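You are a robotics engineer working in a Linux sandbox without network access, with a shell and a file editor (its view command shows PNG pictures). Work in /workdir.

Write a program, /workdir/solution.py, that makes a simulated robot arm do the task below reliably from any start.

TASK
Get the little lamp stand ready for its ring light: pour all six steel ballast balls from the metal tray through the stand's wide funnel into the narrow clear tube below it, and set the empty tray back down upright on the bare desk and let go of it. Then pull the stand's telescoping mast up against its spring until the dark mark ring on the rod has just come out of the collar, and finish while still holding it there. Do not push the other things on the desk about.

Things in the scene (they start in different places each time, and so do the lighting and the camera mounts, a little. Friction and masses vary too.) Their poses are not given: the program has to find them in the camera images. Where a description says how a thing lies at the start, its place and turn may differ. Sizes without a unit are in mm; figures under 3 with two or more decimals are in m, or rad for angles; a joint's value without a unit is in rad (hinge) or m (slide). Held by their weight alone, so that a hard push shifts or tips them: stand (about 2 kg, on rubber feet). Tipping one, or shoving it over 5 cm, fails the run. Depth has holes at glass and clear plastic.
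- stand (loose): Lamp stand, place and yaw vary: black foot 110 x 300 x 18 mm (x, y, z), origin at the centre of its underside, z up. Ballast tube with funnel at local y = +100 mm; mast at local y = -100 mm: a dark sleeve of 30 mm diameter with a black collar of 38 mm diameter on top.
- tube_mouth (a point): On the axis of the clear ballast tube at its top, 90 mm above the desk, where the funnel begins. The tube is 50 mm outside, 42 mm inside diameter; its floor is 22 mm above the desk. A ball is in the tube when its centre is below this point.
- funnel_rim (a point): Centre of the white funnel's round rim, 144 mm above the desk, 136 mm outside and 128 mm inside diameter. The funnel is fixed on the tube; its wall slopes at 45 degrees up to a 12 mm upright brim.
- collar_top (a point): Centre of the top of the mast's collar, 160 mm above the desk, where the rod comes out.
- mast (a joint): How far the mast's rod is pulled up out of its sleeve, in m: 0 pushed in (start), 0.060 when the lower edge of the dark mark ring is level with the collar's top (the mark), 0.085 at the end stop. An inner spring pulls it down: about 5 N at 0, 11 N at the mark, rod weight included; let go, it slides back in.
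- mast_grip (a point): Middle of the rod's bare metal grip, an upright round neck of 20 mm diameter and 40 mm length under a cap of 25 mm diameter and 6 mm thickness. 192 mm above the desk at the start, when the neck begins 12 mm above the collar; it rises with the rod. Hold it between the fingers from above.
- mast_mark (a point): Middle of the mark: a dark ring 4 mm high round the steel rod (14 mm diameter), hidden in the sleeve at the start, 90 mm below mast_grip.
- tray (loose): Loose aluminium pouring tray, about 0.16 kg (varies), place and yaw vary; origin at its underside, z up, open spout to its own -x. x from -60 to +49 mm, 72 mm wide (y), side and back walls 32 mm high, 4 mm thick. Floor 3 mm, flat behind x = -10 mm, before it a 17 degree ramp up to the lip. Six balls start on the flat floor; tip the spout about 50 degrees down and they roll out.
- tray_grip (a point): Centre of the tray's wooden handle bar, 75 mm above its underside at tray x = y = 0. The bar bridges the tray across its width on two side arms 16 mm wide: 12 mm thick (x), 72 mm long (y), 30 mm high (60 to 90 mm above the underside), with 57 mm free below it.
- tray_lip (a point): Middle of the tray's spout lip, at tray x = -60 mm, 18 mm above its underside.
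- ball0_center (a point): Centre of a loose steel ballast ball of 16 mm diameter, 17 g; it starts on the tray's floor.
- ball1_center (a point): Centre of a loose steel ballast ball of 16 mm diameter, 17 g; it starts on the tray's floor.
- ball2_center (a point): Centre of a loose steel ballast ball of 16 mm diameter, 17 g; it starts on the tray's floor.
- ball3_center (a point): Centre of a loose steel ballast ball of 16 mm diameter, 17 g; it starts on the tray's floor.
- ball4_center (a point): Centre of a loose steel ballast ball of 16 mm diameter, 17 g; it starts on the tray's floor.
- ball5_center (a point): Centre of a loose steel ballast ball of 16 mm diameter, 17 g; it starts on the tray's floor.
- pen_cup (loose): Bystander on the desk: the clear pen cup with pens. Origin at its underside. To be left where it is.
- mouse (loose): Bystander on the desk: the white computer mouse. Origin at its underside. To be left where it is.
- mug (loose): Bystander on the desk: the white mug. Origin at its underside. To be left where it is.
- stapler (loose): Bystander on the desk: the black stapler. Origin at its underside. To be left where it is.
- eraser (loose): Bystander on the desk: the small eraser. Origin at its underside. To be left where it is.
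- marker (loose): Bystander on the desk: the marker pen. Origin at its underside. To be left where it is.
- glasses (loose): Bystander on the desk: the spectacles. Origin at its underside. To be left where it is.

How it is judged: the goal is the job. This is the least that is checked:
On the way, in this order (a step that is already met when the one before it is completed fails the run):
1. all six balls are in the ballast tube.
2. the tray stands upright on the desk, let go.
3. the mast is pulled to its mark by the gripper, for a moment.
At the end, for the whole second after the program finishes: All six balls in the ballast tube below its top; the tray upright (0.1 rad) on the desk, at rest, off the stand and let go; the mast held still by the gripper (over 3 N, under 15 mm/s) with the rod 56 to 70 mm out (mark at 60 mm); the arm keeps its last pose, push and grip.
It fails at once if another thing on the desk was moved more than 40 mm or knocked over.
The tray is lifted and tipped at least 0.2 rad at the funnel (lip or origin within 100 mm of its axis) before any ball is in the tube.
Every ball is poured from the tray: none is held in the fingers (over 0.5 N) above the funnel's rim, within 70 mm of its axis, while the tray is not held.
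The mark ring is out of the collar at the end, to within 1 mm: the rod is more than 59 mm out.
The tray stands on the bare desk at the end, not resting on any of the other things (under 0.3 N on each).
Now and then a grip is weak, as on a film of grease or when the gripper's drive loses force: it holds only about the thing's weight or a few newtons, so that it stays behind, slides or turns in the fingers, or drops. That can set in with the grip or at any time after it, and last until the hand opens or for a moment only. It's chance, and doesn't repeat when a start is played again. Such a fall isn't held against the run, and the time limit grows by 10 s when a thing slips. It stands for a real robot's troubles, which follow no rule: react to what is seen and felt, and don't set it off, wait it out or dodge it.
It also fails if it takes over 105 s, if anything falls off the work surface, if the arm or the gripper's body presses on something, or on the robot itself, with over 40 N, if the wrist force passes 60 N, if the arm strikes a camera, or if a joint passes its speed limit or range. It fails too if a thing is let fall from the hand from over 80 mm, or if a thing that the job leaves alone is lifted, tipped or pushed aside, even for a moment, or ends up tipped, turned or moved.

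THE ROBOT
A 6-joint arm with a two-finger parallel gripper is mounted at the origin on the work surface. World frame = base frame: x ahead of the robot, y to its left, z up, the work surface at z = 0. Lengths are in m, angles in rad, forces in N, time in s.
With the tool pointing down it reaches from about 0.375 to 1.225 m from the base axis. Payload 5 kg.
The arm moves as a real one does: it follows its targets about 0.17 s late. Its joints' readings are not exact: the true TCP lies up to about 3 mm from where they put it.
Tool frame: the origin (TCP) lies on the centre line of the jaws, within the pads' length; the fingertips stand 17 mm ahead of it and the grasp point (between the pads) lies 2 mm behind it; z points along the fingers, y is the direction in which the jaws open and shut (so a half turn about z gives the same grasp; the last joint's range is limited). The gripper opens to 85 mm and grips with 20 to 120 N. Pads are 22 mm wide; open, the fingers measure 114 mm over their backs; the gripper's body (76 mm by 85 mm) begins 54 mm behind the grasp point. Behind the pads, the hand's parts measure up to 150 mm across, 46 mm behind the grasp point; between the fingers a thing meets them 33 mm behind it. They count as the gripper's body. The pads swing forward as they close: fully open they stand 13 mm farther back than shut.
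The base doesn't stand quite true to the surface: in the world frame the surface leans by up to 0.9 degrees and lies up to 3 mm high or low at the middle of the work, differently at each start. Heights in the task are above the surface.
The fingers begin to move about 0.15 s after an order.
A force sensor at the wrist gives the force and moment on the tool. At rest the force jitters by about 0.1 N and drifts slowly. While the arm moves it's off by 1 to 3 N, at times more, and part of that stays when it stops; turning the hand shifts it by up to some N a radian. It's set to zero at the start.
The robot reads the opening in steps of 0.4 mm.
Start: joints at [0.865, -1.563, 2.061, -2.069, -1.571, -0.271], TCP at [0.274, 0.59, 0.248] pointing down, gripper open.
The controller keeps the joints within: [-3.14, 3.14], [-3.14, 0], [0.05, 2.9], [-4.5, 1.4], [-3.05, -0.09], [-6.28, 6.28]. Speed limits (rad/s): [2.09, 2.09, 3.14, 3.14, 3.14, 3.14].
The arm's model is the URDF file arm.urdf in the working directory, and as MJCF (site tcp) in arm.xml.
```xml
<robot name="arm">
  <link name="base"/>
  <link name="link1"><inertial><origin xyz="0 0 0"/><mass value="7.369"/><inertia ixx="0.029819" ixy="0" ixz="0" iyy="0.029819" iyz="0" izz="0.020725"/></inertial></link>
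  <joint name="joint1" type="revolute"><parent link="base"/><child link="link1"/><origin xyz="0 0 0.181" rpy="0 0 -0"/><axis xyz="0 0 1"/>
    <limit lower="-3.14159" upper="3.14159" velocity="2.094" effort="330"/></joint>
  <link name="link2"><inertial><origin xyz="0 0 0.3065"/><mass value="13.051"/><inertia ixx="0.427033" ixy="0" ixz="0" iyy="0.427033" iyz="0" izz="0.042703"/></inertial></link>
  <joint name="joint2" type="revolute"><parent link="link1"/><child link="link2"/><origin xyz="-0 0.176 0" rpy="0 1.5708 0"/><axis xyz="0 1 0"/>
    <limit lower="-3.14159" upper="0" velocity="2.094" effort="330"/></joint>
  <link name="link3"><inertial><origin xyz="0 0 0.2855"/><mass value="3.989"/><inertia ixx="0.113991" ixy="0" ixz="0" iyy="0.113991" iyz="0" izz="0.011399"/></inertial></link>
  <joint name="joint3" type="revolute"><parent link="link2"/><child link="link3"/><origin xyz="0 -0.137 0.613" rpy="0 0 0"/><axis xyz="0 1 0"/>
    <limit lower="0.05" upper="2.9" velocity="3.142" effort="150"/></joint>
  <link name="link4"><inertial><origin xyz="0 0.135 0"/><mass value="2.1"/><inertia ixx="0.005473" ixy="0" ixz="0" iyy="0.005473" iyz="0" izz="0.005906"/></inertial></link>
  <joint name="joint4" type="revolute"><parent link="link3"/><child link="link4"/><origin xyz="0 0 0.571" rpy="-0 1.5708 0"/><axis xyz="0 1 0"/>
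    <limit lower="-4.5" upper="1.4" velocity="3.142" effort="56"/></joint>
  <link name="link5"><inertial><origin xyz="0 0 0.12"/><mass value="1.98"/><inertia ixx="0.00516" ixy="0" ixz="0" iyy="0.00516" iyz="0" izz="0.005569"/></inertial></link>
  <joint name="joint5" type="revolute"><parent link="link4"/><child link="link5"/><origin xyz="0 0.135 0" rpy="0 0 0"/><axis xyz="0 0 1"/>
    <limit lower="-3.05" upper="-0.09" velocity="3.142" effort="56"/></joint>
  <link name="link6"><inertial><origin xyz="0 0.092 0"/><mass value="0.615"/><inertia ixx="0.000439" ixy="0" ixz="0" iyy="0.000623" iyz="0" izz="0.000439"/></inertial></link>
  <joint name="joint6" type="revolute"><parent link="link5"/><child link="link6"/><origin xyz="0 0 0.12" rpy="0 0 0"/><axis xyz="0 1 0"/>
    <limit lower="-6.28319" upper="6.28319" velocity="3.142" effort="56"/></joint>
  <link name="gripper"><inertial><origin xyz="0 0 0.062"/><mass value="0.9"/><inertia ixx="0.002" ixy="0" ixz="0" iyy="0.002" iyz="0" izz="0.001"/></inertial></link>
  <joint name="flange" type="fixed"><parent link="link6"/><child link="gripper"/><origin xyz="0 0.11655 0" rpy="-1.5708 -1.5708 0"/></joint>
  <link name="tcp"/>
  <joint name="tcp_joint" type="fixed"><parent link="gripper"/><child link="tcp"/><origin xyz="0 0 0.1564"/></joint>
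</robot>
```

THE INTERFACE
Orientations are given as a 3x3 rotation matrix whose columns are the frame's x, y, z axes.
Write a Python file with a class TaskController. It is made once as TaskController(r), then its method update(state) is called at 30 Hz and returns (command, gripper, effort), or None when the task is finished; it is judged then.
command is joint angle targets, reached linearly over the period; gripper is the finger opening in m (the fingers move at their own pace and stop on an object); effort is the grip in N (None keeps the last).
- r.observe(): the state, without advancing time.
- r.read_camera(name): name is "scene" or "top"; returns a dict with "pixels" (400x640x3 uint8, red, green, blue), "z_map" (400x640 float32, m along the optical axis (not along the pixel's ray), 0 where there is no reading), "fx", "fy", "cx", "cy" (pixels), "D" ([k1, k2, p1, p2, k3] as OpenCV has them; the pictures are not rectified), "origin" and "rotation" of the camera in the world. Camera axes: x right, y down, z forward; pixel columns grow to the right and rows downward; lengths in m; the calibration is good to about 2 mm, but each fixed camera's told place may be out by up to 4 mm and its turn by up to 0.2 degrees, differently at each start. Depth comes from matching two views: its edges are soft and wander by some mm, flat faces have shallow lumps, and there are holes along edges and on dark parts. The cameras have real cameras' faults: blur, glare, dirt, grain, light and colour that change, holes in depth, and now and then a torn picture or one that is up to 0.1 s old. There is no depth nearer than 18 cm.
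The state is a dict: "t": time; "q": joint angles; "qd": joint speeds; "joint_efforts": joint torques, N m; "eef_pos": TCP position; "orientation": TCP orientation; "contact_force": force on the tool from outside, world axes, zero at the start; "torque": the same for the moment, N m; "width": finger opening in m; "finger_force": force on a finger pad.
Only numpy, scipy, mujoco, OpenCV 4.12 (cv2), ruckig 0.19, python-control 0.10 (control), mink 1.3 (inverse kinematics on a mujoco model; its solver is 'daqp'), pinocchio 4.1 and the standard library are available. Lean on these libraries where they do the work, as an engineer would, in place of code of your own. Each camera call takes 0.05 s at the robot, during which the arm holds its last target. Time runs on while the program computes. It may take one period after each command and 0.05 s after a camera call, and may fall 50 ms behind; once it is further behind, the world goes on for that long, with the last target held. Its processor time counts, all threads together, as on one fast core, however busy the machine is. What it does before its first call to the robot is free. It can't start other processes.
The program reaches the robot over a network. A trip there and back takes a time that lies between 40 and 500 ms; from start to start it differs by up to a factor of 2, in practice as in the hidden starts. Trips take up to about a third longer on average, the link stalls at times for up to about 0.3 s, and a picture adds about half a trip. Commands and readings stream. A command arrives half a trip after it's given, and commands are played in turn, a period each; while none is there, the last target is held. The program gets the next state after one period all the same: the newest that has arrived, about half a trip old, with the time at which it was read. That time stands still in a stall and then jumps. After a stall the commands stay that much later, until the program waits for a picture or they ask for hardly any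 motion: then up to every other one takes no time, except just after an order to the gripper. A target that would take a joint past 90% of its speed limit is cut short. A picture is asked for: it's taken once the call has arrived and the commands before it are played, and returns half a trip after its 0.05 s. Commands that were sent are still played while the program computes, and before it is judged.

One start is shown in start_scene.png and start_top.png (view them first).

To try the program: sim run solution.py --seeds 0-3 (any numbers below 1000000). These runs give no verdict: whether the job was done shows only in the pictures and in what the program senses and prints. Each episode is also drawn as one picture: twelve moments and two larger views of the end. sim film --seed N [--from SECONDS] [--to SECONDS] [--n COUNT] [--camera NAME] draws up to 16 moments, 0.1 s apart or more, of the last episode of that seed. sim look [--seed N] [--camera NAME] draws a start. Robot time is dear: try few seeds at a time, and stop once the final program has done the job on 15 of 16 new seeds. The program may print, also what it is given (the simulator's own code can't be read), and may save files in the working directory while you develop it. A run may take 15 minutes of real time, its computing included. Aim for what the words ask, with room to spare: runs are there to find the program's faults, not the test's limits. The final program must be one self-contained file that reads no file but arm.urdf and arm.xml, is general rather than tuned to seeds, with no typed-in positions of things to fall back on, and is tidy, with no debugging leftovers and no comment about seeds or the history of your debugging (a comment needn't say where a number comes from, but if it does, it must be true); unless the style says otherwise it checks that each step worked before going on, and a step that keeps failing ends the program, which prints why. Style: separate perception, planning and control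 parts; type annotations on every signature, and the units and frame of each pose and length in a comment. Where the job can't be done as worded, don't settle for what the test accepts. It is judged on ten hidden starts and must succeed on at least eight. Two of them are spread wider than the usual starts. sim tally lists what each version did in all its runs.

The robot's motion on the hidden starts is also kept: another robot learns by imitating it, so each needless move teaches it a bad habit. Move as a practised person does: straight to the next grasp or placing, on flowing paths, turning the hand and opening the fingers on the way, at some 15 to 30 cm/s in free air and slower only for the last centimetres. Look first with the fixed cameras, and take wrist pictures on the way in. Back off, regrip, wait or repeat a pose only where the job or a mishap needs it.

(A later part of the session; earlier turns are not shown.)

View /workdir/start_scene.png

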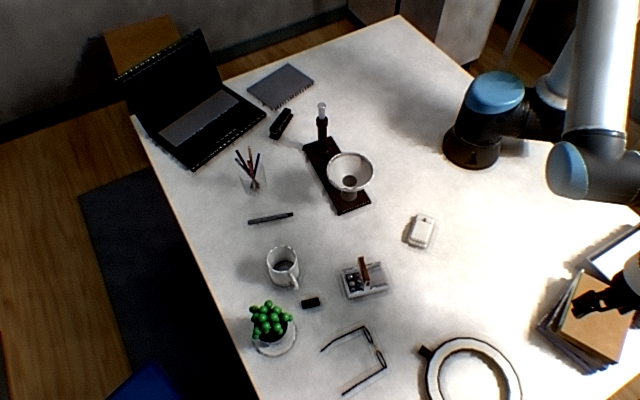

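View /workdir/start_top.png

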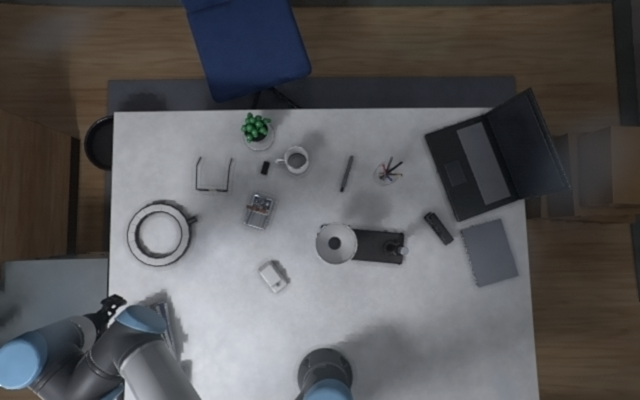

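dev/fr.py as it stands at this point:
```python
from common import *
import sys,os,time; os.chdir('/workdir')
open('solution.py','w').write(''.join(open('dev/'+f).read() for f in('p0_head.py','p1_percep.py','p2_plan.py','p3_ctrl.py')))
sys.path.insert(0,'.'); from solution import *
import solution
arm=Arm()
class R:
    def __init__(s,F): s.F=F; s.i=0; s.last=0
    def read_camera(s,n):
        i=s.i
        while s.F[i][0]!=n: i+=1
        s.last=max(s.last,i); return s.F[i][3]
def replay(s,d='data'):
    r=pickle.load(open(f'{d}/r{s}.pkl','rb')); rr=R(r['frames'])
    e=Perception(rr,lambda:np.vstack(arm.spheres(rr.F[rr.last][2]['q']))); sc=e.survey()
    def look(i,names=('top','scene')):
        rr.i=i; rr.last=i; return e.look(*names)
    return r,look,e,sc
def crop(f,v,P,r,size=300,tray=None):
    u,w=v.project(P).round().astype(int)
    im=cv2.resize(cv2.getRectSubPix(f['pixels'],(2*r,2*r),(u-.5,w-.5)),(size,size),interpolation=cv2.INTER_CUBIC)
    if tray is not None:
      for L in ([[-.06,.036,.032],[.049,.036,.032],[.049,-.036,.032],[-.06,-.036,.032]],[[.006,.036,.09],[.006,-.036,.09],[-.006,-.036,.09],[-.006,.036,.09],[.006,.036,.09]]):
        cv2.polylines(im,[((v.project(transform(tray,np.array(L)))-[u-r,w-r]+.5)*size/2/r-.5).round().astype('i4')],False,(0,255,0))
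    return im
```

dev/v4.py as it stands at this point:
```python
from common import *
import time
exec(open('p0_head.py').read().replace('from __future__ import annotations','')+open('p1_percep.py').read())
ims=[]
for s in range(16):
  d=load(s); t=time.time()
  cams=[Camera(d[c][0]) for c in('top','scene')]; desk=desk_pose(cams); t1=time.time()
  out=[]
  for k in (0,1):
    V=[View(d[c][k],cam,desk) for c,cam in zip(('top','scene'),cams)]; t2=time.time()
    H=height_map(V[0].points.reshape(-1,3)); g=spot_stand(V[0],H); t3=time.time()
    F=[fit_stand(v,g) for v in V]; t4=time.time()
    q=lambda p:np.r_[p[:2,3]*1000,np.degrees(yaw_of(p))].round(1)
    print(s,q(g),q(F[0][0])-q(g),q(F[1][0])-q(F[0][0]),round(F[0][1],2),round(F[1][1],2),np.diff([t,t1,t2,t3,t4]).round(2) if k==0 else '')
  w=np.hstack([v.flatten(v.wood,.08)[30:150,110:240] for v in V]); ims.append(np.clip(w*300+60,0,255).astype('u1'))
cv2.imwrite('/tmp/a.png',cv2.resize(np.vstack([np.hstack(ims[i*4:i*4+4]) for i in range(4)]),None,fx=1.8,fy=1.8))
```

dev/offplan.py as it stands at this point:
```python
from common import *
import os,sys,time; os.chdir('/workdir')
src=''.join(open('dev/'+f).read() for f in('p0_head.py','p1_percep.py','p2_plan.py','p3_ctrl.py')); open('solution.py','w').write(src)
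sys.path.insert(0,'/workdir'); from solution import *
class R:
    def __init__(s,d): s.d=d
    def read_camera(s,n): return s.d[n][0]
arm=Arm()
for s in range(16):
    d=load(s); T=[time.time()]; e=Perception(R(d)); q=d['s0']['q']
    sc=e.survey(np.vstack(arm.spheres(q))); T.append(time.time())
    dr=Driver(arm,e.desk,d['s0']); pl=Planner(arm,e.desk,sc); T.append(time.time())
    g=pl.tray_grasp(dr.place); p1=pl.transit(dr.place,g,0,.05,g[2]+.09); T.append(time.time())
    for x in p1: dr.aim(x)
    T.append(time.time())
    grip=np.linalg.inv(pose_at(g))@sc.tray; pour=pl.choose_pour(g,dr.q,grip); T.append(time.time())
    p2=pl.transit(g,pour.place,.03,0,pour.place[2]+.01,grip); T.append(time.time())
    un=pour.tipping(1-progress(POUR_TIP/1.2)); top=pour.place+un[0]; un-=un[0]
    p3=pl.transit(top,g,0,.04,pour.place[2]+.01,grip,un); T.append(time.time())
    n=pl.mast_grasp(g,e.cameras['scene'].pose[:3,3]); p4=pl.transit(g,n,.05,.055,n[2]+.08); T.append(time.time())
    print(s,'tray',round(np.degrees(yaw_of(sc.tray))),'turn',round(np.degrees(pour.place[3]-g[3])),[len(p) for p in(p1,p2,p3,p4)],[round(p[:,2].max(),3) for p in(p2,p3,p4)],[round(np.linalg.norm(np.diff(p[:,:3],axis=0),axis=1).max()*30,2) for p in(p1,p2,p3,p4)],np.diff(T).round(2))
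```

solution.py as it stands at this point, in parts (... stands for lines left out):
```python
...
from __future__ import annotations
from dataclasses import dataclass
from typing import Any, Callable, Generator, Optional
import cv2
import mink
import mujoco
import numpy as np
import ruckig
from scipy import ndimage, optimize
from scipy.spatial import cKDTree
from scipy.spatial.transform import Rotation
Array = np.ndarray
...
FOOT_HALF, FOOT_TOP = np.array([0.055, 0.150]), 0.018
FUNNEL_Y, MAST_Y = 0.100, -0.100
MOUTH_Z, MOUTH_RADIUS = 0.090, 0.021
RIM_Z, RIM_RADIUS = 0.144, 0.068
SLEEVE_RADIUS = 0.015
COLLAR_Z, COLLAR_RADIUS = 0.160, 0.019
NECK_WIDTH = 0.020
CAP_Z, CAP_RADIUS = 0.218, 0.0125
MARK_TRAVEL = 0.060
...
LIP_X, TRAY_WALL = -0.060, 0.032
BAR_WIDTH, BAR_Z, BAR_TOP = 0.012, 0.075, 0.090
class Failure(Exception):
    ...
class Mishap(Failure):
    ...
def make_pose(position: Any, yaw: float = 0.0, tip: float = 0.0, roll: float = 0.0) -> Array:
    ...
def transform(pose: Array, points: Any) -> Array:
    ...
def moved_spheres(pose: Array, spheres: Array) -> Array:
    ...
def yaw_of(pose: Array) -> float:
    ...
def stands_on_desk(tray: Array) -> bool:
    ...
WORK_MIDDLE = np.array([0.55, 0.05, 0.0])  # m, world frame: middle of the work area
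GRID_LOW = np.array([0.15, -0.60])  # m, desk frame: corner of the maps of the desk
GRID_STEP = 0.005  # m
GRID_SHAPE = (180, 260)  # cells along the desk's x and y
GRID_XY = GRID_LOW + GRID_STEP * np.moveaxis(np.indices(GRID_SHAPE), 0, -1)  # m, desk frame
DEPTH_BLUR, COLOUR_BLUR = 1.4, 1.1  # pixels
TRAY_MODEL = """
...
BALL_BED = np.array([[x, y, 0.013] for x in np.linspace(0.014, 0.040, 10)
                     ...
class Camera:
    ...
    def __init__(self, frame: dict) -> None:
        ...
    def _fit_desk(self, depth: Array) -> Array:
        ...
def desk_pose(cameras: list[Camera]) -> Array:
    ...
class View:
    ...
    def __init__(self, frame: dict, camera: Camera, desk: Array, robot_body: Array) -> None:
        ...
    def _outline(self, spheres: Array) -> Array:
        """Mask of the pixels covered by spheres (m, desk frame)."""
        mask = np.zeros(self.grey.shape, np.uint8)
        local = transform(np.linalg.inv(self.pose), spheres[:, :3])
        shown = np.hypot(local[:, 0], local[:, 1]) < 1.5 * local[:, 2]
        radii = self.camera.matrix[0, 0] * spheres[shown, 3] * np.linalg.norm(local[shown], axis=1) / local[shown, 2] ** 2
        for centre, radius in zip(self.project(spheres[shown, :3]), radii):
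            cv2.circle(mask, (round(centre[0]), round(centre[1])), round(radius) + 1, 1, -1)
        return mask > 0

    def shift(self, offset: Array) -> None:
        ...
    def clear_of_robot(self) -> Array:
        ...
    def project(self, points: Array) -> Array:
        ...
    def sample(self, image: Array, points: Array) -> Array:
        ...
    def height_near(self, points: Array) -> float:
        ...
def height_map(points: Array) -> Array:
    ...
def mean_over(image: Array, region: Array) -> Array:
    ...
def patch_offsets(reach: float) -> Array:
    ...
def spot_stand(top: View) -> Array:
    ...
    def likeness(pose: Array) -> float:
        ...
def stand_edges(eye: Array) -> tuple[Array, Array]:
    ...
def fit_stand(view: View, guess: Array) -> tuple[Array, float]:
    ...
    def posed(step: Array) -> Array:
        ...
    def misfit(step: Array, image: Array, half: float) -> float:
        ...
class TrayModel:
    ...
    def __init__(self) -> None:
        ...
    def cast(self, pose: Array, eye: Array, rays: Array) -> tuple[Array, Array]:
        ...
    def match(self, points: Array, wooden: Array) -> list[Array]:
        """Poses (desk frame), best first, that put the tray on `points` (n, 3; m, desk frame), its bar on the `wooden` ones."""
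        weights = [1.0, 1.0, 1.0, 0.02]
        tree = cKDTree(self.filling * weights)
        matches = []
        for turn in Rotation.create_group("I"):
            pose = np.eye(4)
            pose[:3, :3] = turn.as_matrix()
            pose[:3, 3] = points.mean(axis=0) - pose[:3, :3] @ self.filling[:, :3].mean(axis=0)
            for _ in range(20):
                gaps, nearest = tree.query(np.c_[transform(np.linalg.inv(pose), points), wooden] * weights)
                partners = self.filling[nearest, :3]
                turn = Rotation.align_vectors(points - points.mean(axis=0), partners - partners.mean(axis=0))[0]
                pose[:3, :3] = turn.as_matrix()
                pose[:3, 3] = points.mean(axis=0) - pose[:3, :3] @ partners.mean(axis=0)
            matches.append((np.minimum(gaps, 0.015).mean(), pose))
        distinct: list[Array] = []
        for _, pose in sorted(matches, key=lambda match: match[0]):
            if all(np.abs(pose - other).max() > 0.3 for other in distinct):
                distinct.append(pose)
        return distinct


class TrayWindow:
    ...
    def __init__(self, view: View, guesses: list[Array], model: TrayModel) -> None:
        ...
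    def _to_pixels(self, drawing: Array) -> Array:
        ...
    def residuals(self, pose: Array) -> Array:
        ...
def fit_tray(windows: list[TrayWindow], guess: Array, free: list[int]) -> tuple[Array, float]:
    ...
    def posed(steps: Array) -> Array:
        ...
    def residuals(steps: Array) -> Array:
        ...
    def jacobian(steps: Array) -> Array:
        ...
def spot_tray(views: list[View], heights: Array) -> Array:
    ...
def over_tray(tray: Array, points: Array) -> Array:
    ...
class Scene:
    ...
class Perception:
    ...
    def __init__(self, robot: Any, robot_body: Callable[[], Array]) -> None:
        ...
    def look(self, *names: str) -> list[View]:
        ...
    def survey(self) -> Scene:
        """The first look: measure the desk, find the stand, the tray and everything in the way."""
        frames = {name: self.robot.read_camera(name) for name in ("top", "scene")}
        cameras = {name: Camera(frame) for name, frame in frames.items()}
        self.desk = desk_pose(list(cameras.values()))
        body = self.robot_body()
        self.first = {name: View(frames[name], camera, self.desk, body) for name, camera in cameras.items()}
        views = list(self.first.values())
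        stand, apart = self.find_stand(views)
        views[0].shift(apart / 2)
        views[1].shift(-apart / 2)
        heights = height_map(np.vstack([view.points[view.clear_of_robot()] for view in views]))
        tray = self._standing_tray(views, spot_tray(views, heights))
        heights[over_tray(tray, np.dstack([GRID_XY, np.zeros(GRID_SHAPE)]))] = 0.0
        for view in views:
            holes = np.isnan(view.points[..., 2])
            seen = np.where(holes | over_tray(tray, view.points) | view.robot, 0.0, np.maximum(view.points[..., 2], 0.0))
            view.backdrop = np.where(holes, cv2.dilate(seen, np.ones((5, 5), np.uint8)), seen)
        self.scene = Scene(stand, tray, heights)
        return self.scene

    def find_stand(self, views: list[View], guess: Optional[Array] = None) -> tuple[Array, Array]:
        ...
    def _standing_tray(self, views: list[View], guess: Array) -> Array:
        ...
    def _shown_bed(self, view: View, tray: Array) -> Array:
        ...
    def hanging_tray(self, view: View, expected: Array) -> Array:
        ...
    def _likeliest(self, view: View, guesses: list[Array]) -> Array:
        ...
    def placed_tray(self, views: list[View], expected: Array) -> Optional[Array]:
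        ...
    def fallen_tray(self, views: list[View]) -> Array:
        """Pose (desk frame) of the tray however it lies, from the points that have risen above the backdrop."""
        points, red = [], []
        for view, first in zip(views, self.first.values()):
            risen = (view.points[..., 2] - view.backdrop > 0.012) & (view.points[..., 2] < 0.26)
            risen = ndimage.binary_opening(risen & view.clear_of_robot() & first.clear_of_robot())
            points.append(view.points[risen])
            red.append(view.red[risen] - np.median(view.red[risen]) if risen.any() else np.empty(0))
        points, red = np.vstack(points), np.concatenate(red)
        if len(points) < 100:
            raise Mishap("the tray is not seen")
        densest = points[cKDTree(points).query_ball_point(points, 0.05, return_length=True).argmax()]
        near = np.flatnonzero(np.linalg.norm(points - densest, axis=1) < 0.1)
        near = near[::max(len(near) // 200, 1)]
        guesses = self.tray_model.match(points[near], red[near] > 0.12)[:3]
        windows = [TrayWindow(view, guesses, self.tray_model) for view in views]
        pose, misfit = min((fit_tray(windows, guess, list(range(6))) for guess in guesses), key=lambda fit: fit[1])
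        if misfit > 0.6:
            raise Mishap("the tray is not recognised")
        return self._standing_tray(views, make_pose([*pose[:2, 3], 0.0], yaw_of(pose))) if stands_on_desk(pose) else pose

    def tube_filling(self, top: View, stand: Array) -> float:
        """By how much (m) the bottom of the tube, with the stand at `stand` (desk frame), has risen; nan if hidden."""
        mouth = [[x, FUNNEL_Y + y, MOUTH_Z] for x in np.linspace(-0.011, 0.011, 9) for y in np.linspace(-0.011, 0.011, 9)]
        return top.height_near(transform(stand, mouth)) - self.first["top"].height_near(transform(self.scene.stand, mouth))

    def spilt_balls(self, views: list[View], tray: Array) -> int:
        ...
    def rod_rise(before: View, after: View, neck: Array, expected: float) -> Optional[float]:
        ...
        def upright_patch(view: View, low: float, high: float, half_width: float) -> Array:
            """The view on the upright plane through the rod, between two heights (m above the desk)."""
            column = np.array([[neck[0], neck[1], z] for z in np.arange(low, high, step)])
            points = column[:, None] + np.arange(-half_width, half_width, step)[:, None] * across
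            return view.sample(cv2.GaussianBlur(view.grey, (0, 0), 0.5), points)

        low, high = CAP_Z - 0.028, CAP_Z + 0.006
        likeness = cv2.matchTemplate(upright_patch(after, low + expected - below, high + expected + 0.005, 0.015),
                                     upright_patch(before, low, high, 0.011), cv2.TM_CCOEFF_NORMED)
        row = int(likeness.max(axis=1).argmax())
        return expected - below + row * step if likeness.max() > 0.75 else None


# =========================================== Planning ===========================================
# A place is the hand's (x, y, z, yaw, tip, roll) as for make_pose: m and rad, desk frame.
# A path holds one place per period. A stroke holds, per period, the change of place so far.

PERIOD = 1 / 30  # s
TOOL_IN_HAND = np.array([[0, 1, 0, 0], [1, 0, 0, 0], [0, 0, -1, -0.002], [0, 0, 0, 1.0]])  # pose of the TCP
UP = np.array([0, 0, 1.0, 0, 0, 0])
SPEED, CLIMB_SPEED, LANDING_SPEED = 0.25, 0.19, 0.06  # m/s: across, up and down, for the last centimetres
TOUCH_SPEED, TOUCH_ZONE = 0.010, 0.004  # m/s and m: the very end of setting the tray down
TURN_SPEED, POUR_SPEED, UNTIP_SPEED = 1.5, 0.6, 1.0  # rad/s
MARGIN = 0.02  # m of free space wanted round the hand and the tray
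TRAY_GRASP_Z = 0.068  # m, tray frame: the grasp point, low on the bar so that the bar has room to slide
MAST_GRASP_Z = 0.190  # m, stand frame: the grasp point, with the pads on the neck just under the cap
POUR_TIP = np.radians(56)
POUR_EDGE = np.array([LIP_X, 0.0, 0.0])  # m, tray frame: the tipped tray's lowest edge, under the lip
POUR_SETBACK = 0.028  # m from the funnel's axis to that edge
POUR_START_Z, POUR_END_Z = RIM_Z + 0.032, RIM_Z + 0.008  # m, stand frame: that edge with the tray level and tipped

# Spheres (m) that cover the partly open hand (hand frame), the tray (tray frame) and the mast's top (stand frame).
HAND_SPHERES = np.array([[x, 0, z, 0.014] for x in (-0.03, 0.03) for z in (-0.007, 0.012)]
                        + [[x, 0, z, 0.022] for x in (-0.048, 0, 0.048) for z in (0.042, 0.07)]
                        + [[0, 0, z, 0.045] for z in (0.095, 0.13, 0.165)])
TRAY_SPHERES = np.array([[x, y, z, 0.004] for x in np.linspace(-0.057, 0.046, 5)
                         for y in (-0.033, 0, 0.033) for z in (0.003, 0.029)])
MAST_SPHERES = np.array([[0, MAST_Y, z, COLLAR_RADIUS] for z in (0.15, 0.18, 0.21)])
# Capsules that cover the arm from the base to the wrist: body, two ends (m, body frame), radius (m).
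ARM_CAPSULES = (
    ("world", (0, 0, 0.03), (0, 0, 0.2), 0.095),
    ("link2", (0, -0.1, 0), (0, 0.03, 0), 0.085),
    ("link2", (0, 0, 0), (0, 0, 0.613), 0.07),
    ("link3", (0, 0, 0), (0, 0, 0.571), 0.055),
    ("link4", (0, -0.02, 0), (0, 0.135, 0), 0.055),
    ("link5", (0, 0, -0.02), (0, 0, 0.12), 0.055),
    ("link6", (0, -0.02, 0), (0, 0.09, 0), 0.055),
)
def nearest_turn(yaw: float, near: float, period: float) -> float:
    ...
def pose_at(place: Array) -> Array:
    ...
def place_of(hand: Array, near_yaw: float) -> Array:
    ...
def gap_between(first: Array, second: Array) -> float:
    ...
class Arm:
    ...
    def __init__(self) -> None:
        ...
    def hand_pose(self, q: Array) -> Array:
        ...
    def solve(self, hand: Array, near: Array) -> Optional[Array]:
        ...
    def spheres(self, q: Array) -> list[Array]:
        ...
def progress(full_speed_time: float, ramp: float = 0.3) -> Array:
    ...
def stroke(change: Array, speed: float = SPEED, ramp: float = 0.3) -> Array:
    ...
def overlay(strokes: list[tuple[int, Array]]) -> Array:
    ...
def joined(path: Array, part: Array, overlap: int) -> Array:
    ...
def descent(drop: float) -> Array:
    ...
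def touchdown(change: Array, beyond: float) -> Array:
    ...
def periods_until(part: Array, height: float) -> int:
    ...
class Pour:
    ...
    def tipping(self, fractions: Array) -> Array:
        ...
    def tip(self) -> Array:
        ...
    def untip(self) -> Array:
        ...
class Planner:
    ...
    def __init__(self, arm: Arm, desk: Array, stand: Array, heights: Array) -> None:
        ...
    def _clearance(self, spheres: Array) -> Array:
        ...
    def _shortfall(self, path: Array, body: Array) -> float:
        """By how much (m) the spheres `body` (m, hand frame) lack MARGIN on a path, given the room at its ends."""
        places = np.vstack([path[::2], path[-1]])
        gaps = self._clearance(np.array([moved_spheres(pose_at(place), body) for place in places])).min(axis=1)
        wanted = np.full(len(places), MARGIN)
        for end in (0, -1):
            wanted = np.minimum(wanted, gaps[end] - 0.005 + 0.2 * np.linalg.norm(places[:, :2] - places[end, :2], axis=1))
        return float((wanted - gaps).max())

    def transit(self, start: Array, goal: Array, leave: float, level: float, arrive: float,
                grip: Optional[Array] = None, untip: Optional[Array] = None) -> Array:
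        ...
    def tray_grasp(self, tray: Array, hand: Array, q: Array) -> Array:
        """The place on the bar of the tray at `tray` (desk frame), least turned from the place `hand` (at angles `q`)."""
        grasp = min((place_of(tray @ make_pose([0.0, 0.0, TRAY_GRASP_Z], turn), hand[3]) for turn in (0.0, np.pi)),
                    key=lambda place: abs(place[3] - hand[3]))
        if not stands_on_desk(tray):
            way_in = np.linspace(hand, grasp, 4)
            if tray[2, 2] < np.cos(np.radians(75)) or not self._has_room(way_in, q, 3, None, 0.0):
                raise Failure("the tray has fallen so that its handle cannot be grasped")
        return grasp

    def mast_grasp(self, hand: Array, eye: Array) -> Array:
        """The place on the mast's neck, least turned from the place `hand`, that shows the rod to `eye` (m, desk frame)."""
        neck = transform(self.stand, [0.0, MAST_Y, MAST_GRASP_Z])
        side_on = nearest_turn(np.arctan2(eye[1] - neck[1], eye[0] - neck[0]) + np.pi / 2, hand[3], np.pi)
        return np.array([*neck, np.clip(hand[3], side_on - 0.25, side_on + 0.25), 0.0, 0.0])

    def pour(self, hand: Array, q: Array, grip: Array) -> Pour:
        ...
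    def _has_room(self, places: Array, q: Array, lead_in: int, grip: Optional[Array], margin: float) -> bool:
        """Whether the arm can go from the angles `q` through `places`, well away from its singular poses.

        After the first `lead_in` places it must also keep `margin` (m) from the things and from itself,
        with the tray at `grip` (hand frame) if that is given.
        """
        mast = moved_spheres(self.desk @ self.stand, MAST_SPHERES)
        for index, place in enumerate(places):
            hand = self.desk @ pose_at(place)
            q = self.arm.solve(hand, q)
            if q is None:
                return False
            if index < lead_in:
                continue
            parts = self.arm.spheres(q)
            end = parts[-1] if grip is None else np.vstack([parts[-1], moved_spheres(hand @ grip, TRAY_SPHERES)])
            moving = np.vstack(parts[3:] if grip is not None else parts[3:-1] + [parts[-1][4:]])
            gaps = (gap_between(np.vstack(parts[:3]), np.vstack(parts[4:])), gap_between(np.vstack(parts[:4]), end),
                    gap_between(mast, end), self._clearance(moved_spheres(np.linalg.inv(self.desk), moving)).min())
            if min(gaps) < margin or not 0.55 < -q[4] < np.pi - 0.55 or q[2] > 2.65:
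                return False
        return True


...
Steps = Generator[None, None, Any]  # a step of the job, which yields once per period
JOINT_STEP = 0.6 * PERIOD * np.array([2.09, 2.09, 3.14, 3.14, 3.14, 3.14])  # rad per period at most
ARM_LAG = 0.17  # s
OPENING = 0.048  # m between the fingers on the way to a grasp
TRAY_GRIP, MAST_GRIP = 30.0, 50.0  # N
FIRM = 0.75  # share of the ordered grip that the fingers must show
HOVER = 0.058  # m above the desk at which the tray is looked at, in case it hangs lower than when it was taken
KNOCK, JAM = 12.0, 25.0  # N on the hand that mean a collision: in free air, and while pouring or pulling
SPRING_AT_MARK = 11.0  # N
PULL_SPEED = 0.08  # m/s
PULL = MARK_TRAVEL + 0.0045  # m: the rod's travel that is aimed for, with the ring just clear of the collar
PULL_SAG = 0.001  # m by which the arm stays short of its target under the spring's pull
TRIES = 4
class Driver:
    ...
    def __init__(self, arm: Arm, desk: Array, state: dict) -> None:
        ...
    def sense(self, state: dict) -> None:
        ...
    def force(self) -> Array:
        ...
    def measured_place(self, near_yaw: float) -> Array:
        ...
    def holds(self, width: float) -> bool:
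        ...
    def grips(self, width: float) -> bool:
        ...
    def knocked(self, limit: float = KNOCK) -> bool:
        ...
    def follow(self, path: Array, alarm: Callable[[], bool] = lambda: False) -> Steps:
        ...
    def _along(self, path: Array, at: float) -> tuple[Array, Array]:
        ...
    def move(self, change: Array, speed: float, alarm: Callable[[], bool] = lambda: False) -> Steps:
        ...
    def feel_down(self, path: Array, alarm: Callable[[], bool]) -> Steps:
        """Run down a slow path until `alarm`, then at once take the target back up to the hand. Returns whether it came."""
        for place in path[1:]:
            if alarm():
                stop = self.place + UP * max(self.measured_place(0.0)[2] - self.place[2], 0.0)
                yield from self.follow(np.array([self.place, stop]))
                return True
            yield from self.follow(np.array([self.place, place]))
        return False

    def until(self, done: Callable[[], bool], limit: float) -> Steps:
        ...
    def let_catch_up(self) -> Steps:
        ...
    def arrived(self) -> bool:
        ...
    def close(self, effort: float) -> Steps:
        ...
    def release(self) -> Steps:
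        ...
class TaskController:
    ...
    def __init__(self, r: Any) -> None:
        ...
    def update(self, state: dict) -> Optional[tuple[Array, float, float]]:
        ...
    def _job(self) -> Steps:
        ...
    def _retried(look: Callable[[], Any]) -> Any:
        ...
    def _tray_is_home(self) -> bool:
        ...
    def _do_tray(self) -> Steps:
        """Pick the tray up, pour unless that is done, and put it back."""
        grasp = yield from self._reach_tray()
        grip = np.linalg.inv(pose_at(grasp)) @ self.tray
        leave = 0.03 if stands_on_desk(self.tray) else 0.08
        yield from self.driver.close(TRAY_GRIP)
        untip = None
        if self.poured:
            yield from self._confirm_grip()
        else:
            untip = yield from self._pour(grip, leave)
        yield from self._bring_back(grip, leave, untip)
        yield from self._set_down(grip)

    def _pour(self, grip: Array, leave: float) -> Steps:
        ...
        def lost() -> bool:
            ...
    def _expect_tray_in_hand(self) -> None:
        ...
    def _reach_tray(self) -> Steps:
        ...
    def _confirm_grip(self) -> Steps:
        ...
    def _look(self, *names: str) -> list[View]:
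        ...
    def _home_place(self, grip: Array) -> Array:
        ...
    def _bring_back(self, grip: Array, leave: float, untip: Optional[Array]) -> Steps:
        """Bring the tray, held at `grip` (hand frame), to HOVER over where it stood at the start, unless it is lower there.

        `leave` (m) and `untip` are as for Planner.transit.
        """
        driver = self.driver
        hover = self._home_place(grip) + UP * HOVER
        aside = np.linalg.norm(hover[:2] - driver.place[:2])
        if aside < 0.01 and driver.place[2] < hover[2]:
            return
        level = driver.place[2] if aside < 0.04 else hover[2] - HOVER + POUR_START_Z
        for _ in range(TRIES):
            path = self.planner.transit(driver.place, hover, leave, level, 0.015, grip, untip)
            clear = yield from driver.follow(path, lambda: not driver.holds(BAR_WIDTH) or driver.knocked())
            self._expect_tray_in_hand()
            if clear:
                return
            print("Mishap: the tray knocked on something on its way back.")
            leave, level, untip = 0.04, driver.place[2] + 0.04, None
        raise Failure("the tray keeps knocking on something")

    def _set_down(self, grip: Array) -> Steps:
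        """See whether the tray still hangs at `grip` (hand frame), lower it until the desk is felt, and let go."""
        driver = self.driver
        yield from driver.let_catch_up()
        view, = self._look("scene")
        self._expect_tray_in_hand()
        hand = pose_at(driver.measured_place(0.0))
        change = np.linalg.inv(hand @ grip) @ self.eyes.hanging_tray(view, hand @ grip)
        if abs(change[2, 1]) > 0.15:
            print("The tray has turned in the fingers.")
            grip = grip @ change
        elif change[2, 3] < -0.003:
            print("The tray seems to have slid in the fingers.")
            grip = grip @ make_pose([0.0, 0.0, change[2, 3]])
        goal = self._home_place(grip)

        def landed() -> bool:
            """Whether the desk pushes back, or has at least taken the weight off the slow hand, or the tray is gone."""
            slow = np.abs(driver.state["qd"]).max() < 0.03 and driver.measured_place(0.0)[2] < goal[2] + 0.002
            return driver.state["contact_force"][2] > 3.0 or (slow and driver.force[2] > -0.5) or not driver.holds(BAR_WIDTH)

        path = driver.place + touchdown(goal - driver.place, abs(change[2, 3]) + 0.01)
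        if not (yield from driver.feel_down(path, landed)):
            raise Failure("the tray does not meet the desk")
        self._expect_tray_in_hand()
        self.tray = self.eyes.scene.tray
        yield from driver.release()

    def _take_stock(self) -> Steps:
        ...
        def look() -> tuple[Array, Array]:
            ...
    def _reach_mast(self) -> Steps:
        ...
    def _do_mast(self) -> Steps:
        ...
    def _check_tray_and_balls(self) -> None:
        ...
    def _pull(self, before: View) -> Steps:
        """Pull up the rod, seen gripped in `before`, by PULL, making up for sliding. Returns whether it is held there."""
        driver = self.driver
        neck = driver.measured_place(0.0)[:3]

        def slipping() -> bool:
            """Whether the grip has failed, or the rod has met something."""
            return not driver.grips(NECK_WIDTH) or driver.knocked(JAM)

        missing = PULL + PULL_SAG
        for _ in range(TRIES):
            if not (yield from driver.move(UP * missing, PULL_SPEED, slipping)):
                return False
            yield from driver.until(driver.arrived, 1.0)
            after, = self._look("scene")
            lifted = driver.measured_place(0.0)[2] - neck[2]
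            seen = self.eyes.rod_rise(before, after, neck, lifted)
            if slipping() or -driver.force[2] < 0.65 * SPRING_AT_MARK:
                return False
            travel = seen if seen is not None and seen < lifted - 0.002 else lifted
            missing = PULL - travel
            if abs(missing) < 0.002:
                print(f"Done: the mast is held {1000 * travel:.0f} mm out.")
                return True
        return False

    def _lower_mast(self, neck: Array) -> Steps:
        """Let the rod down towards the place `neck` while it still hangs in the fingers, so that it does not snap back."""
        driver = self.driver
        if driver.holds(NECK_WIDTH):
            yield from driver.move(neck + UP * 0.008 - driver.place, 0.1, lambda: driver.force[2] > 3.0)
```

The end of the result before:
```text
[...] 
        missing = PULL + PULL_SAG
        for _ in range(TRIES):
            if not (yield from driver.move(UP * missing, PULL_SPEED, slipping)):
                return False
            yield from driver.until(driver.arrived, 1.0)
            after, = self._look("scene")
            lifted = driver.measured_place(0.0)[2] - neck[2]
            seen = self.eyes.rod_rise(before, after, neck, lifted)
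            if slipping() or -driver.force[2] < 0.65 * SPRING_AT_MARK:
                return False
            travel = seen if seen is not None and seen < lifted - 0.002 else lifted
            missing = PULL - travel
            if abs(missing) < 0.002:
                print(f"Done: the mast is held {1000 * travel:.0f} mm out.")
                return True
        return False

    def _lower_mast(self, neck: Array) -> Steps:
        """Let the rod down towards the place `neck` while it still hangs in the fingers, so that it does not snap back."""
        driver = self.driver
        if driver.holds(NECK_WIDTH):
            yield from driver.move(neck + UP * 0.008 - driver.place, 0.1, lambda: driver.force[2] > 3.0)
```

```bash
cd /workdir/dev; python - <<'E'
def edit(f,pairs):
    s=open(f).read()
    for a,b in pairs:
        assert a in s,a
        s=s.replace(a,b)
    open(f,'w').write(s)
edit('p1_percep.py',[
("""        radii = self.camera.matrix[0, 0] * spheres[shown, 3] * np.linalg.norm(local[shown], axis=1) / local[shown, 2] ** 2
        for centre, radius in zip(self.project(spheres[shown, :3]), radii):
""","""        spheres, local = spheres[shown], local[shown]
        radii = self.camera.matrix[0, 0] * spheres[:, 3] * np.linalg.norm(local, axis=1) / local[:, 2] ** 2
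        for centre, radius in zip(self.project(spheres[:, :3]), radii):
"""),
('''"""Poses (desk frame), best first, that put the tray on `points` (n, 3; m, desk frame), its bar on the `wooden` ones."""''','''"""Poses, best first, that lay the tray on `points` (n, 3; m), its bar on the `wooden` ones; desk frame."""'''),
("""            seen = np.where(holes | over_tray(tray, view.points) | view.robot, 0.0, np.maximum(view.points[..., 2], 0.0))
""","""            unseen = holes | over_tray(tray, view.points) | view.robot
            seen = np.where(unseen, 0.0, np.maximum(view.points[..., 2], 0.0))
"""),
("""        return self._standing_tray(views, make_pose([*pose[:2, 3], 0.0], yaw_of(pose))) if stands_on_desk(pose) else pose
""","""        if stands_on_desk(pose):
            return self._standing_tray(views, make_pose([*pose[:2, 3], 0.0], yaw_of(pose)))
        return pose
"""),
("""        mouth = [[x, FUNNEL_Y + y, MOUTH_Z] for x in np.linspace(-0.011, 0.011, 9) for y in np.linspace(-0.011, 0.011, 9)]
        return top.height_near(transform(stand, mouth)) - self.first["top"].height_near(transform(self.scene.stand, mouth))
""","""        span = np.linspace(-0.011, 0.011, 9)
        mouth = [[x, FUNNEL_Y + y, MOUTH_Z] for x in span for y in span]  # m, stand frame
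        empty = self.first["top"].height_near(transform(self.scene.stand, mouth))
        return top.height_near(transform(stand, mouth)) - empty
""")])
edit('p2_plan.py',[
("""            wanted = np.minimum(wanted, gaps[end] - 0.005 + 0.2 * np.linalg.norm(places[:, :2] - places[end, :2], axis=1))
""","""            aside = np.linalg.norm(places[:, :2] - places[end, :2], axis=1)
            wanted = np.minimum(wanted, gaps[end] - 0.005 + 0.2 * aside)
"""),
("The place on the bar of the tray at `tray` (desk frame), least turned from the place `hand` (at angles `q`).","The place on the bar of the tray at `tray` (desk frame), least turned from the place `hand` (angles `q`)."),
("The place on the mast's neck, least turned from the place `hand`, that shows the rod to `eye` (m, desk frame).","The place on the neck, least turned from the place `hand`, that shows the rod to `eye` (m, desk frame)."),
("""            moving = np.vstack(parts[3:] if grip is not None else parts[3:-1] + [parts[-1][4:]])
""","""            moving = np.vstack(parts[3:-1] + [parts[-1][FINGER_SPHERES:]])
"""),
("TRAY_SPHERES = np.array([[x, y, z, 0.004]","FINGER_SPHERES = 4  # the first of HAND_SPHERES are the fingers\nTRAY_SPHERES = np.array([[x, y, z, 0.004]"),
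("            end = parts[-1] if grip","            # parts: base, shoulder, upper arm, forearm, three of the wrist, hand\n            end = parts[-1] if grip")])
edit('p3_ctrl.py',[
("Run down a slow path until `alarm`, then at once take the target back up to the hand. Returns whether it came.","Run down a path until `alarm`, then at once take the target back up to the hand. Returns whether it came."),
("to HOVER over where it stood at the start, unless it is lower there.","to HOVER over its starting spot, unless it is lower there."),
("""            slow = np.abs(driver.state["qd"]).max() < 0.03 and driver.measured_place(0.0)[2] < goal[2] + 0.002
            return driver.state["contact_force"][2] > 3.0 or (slow and driver.force[2] > -0.5) or not driver.holds(BAR_WIDTH)
""","""            slow = np.abs(driver.state["qd"]).max() < 0.03 and driver.measured_place(0.0)[2] < goal[2] + 0.002
            pushed = driver.state["contact_force"][2] > 3.0
            return pushed or (slow and driver.force[2] > -0.5) or not driver.holds(BAR_WIDTH)
"""),
("Pull up the rod, seen gripped in `before`, by PULL, making up for sliding. Returns whether it is held there.","Pull up the rod, seen gripped in `before`, by PULL, making up for sliding. Returns whether it is held."),
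("Let the rod down towards the place `neck` while it still hangs in the fingers, so that it does not snap back.","If the rod still hangs in the fingers, let it down towards the place `neck`, so it does not snap back."),
("        neck = driver.measured_place(0.0)[:3]\n","        neck = driver.measured_place(0.0)[:3]  # m, desk frame\n"),
("        grip = np.linalg.inv(pose_at(grasp)) @ self.tray\n        leave = 0.03 if stands_on_desk(self.tray) else 0.08\n","        grip = np.linalg.inv(pose_at(grasp)) @ self.tray  # pose of the tray in the hand frame\n        leave = 0.03 if stands_on_desk(self.tray) else 0.08  # m straight up\n"),
("""        hand = pose_at(driver.measured_place(0.0))
        change = np.linalg.inv(hand @ grip) @ self.eyes.hanging_tray(view, hand @ grip)
""","""        expected = pose_at(driver.measured_place(0.0)) @ grip  # pose, desk frame
        change = np.linalg.inv(expected) @ self.eyes.hanging_tray(view, expected)  # pose, expected tray frame
""")])
E
python -c "import fr"; awk 'length>120{print FNR": "$0}' ../solution.py; cd ..; python - <<'E'
import ast
t=ast.parse(open('solution.py').read())
for n in ast.walk(t):
    if isinstance(n,ast.FunctionDef) and (n.returns is None or any(a.annotation is None and a.arg!='self' for a in n.args.args)): print('unannotated',n.name)
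src=open('solution.py').read()
import re
for n in set(re.findall(r'\b[A-Z][A-Z_]{2,}\b',src))|{n.name for n in ast.walk(t) if isinstance(n,ast.FunctionDef)}:
    if len(re.findall(r'\b'+n+r'\b',src))<2: print('unused',n)
E
sim run solution.py --seeds 100-107
```

```text
unused TM_CCOEFF_NORMED
unused INTER_LINEAR
unused INTER_AREA
unused TCP
seed 100: ran (19.61 s, 0.54 s of it while the program computed)
  peaks (forces smoothed over 0.04 s; joint_speed as a share of its limit): {'wrist_N': 11.98, 'joint_speed': 0.46}
  printed:
    The tray is back, and the balls lie 16 mm high in the tube.
    Done: the mast is held 64 mm out.
seed 101: ran (20.49 s, 0.52 s of it while the program computed)
  peaks (forces smoothed over 0.04 s; joint_speed as a share of its limit): {'wrist_N': 11.9, 'joint_speed': 0.32}
  printed:
    The tray is back, and the balls lie 19 mm high in the tube.
    Done: the mast is held 64 mm out.
seed 102: ran (20.28 s, 0.56 s of it while the program computed)
  peaks (forces smoothed over 0.04 s; joint_speed as a share of its limit): {'wrist_N': 12.04, 'joint_speed': 0.55}
  printed:
    The tray is back, and the balls lie 20 mm high in the tube.
    Done: the mast is held 64 mm out.
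seed 103: ran (20.05 s, 0.46 s of it while the program computed)
  peaks (forces smoothed over 0.04 s; joint_speed as a share of its limit): {'wrist_N': 12.02, 'joint_speed': 0.31}
  printed:
    The tray is back, and the balls lie 18 mm high in the tube.
    Done: the mast is held 64 mm out.
seed 104: ran (37.58 s, 0.92 s of it while the program computed)
  peaks (forces smoothed over 0.04 s; joint_speed as a share of its limit): {'wrist_N': 20.15, 'joint_speed': 0.34}
  printed:
    The tray seems to have slid in the fingers.
    Mishap: the grip gave way, or the tray knocked on something, before the pour was done.
    The tray seems to have slid in the fingers.
    Mishap: the grip gave way, or the tray knocked on something, before the pour was done.
    The tray is back, and the balls lie 15 mm high in the tube.
    Done: the mast is held 64 mm out.
seed 105: ran (20.89 s, 0.54 s of it while the program computed)
  peaks (forces smoothed over 0.04 s; joint_speed as a share of its limit): {'wrist_N': 12.04, 'joint_speed': 0.35}
  printed:
    The tray is back, and the balls lie 20 mm high in the tube.
    Done: the mast is held 64 mm out.
seed 106: ran (20.4 s, 0.59 s of it while the program computed)
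  peaks (forces smoothed over 0.04 s; joint_speed as a share of its limit): {'wrist_N': 12.05, 'joint_speed': 0.36}
  printed:
    The tray is back, and the balls lie 24 mm high in the tube.
    Done: the mast is held 64 mm out.
seed 107: ran (23.96 s, 0.62 s of it while the program computed)
  peaks (forces smoothed over 0.04 s; joint_speed as a share of its limit): {'wrist_N': 13.58, 'joint_speed': 0.35}
  printed:
    The tray seems to have slid in the fingers.
    Mishap: the grip gave way, or the tray knocked on something, before the pour was done.
    The tray is back, and the balls lie 16 mm high in the tube.
    Done: the mast is held 64 mm out.
seed 100 drawn, picture: /workdir/pics/film_60_100.png
seed 101 drawn, picture: /workdir/pics/film_60_101.png
seed 102 drawn, picture: /workdir/pics/film_60_102.png
seed 103 drawn, picture: /workdir/pics/film_60_103.png
seed 104 drawn, picture: /workdir/pics/film_60_104.png
seed 105 drawn, picture: /workdir/pics/film_60_105.png
seed 106 drawn, picture: /workdir/pics/film_60_106.png
seed 107 drawn, picture: /workdir/pics/film_60_107.png
8 run
```

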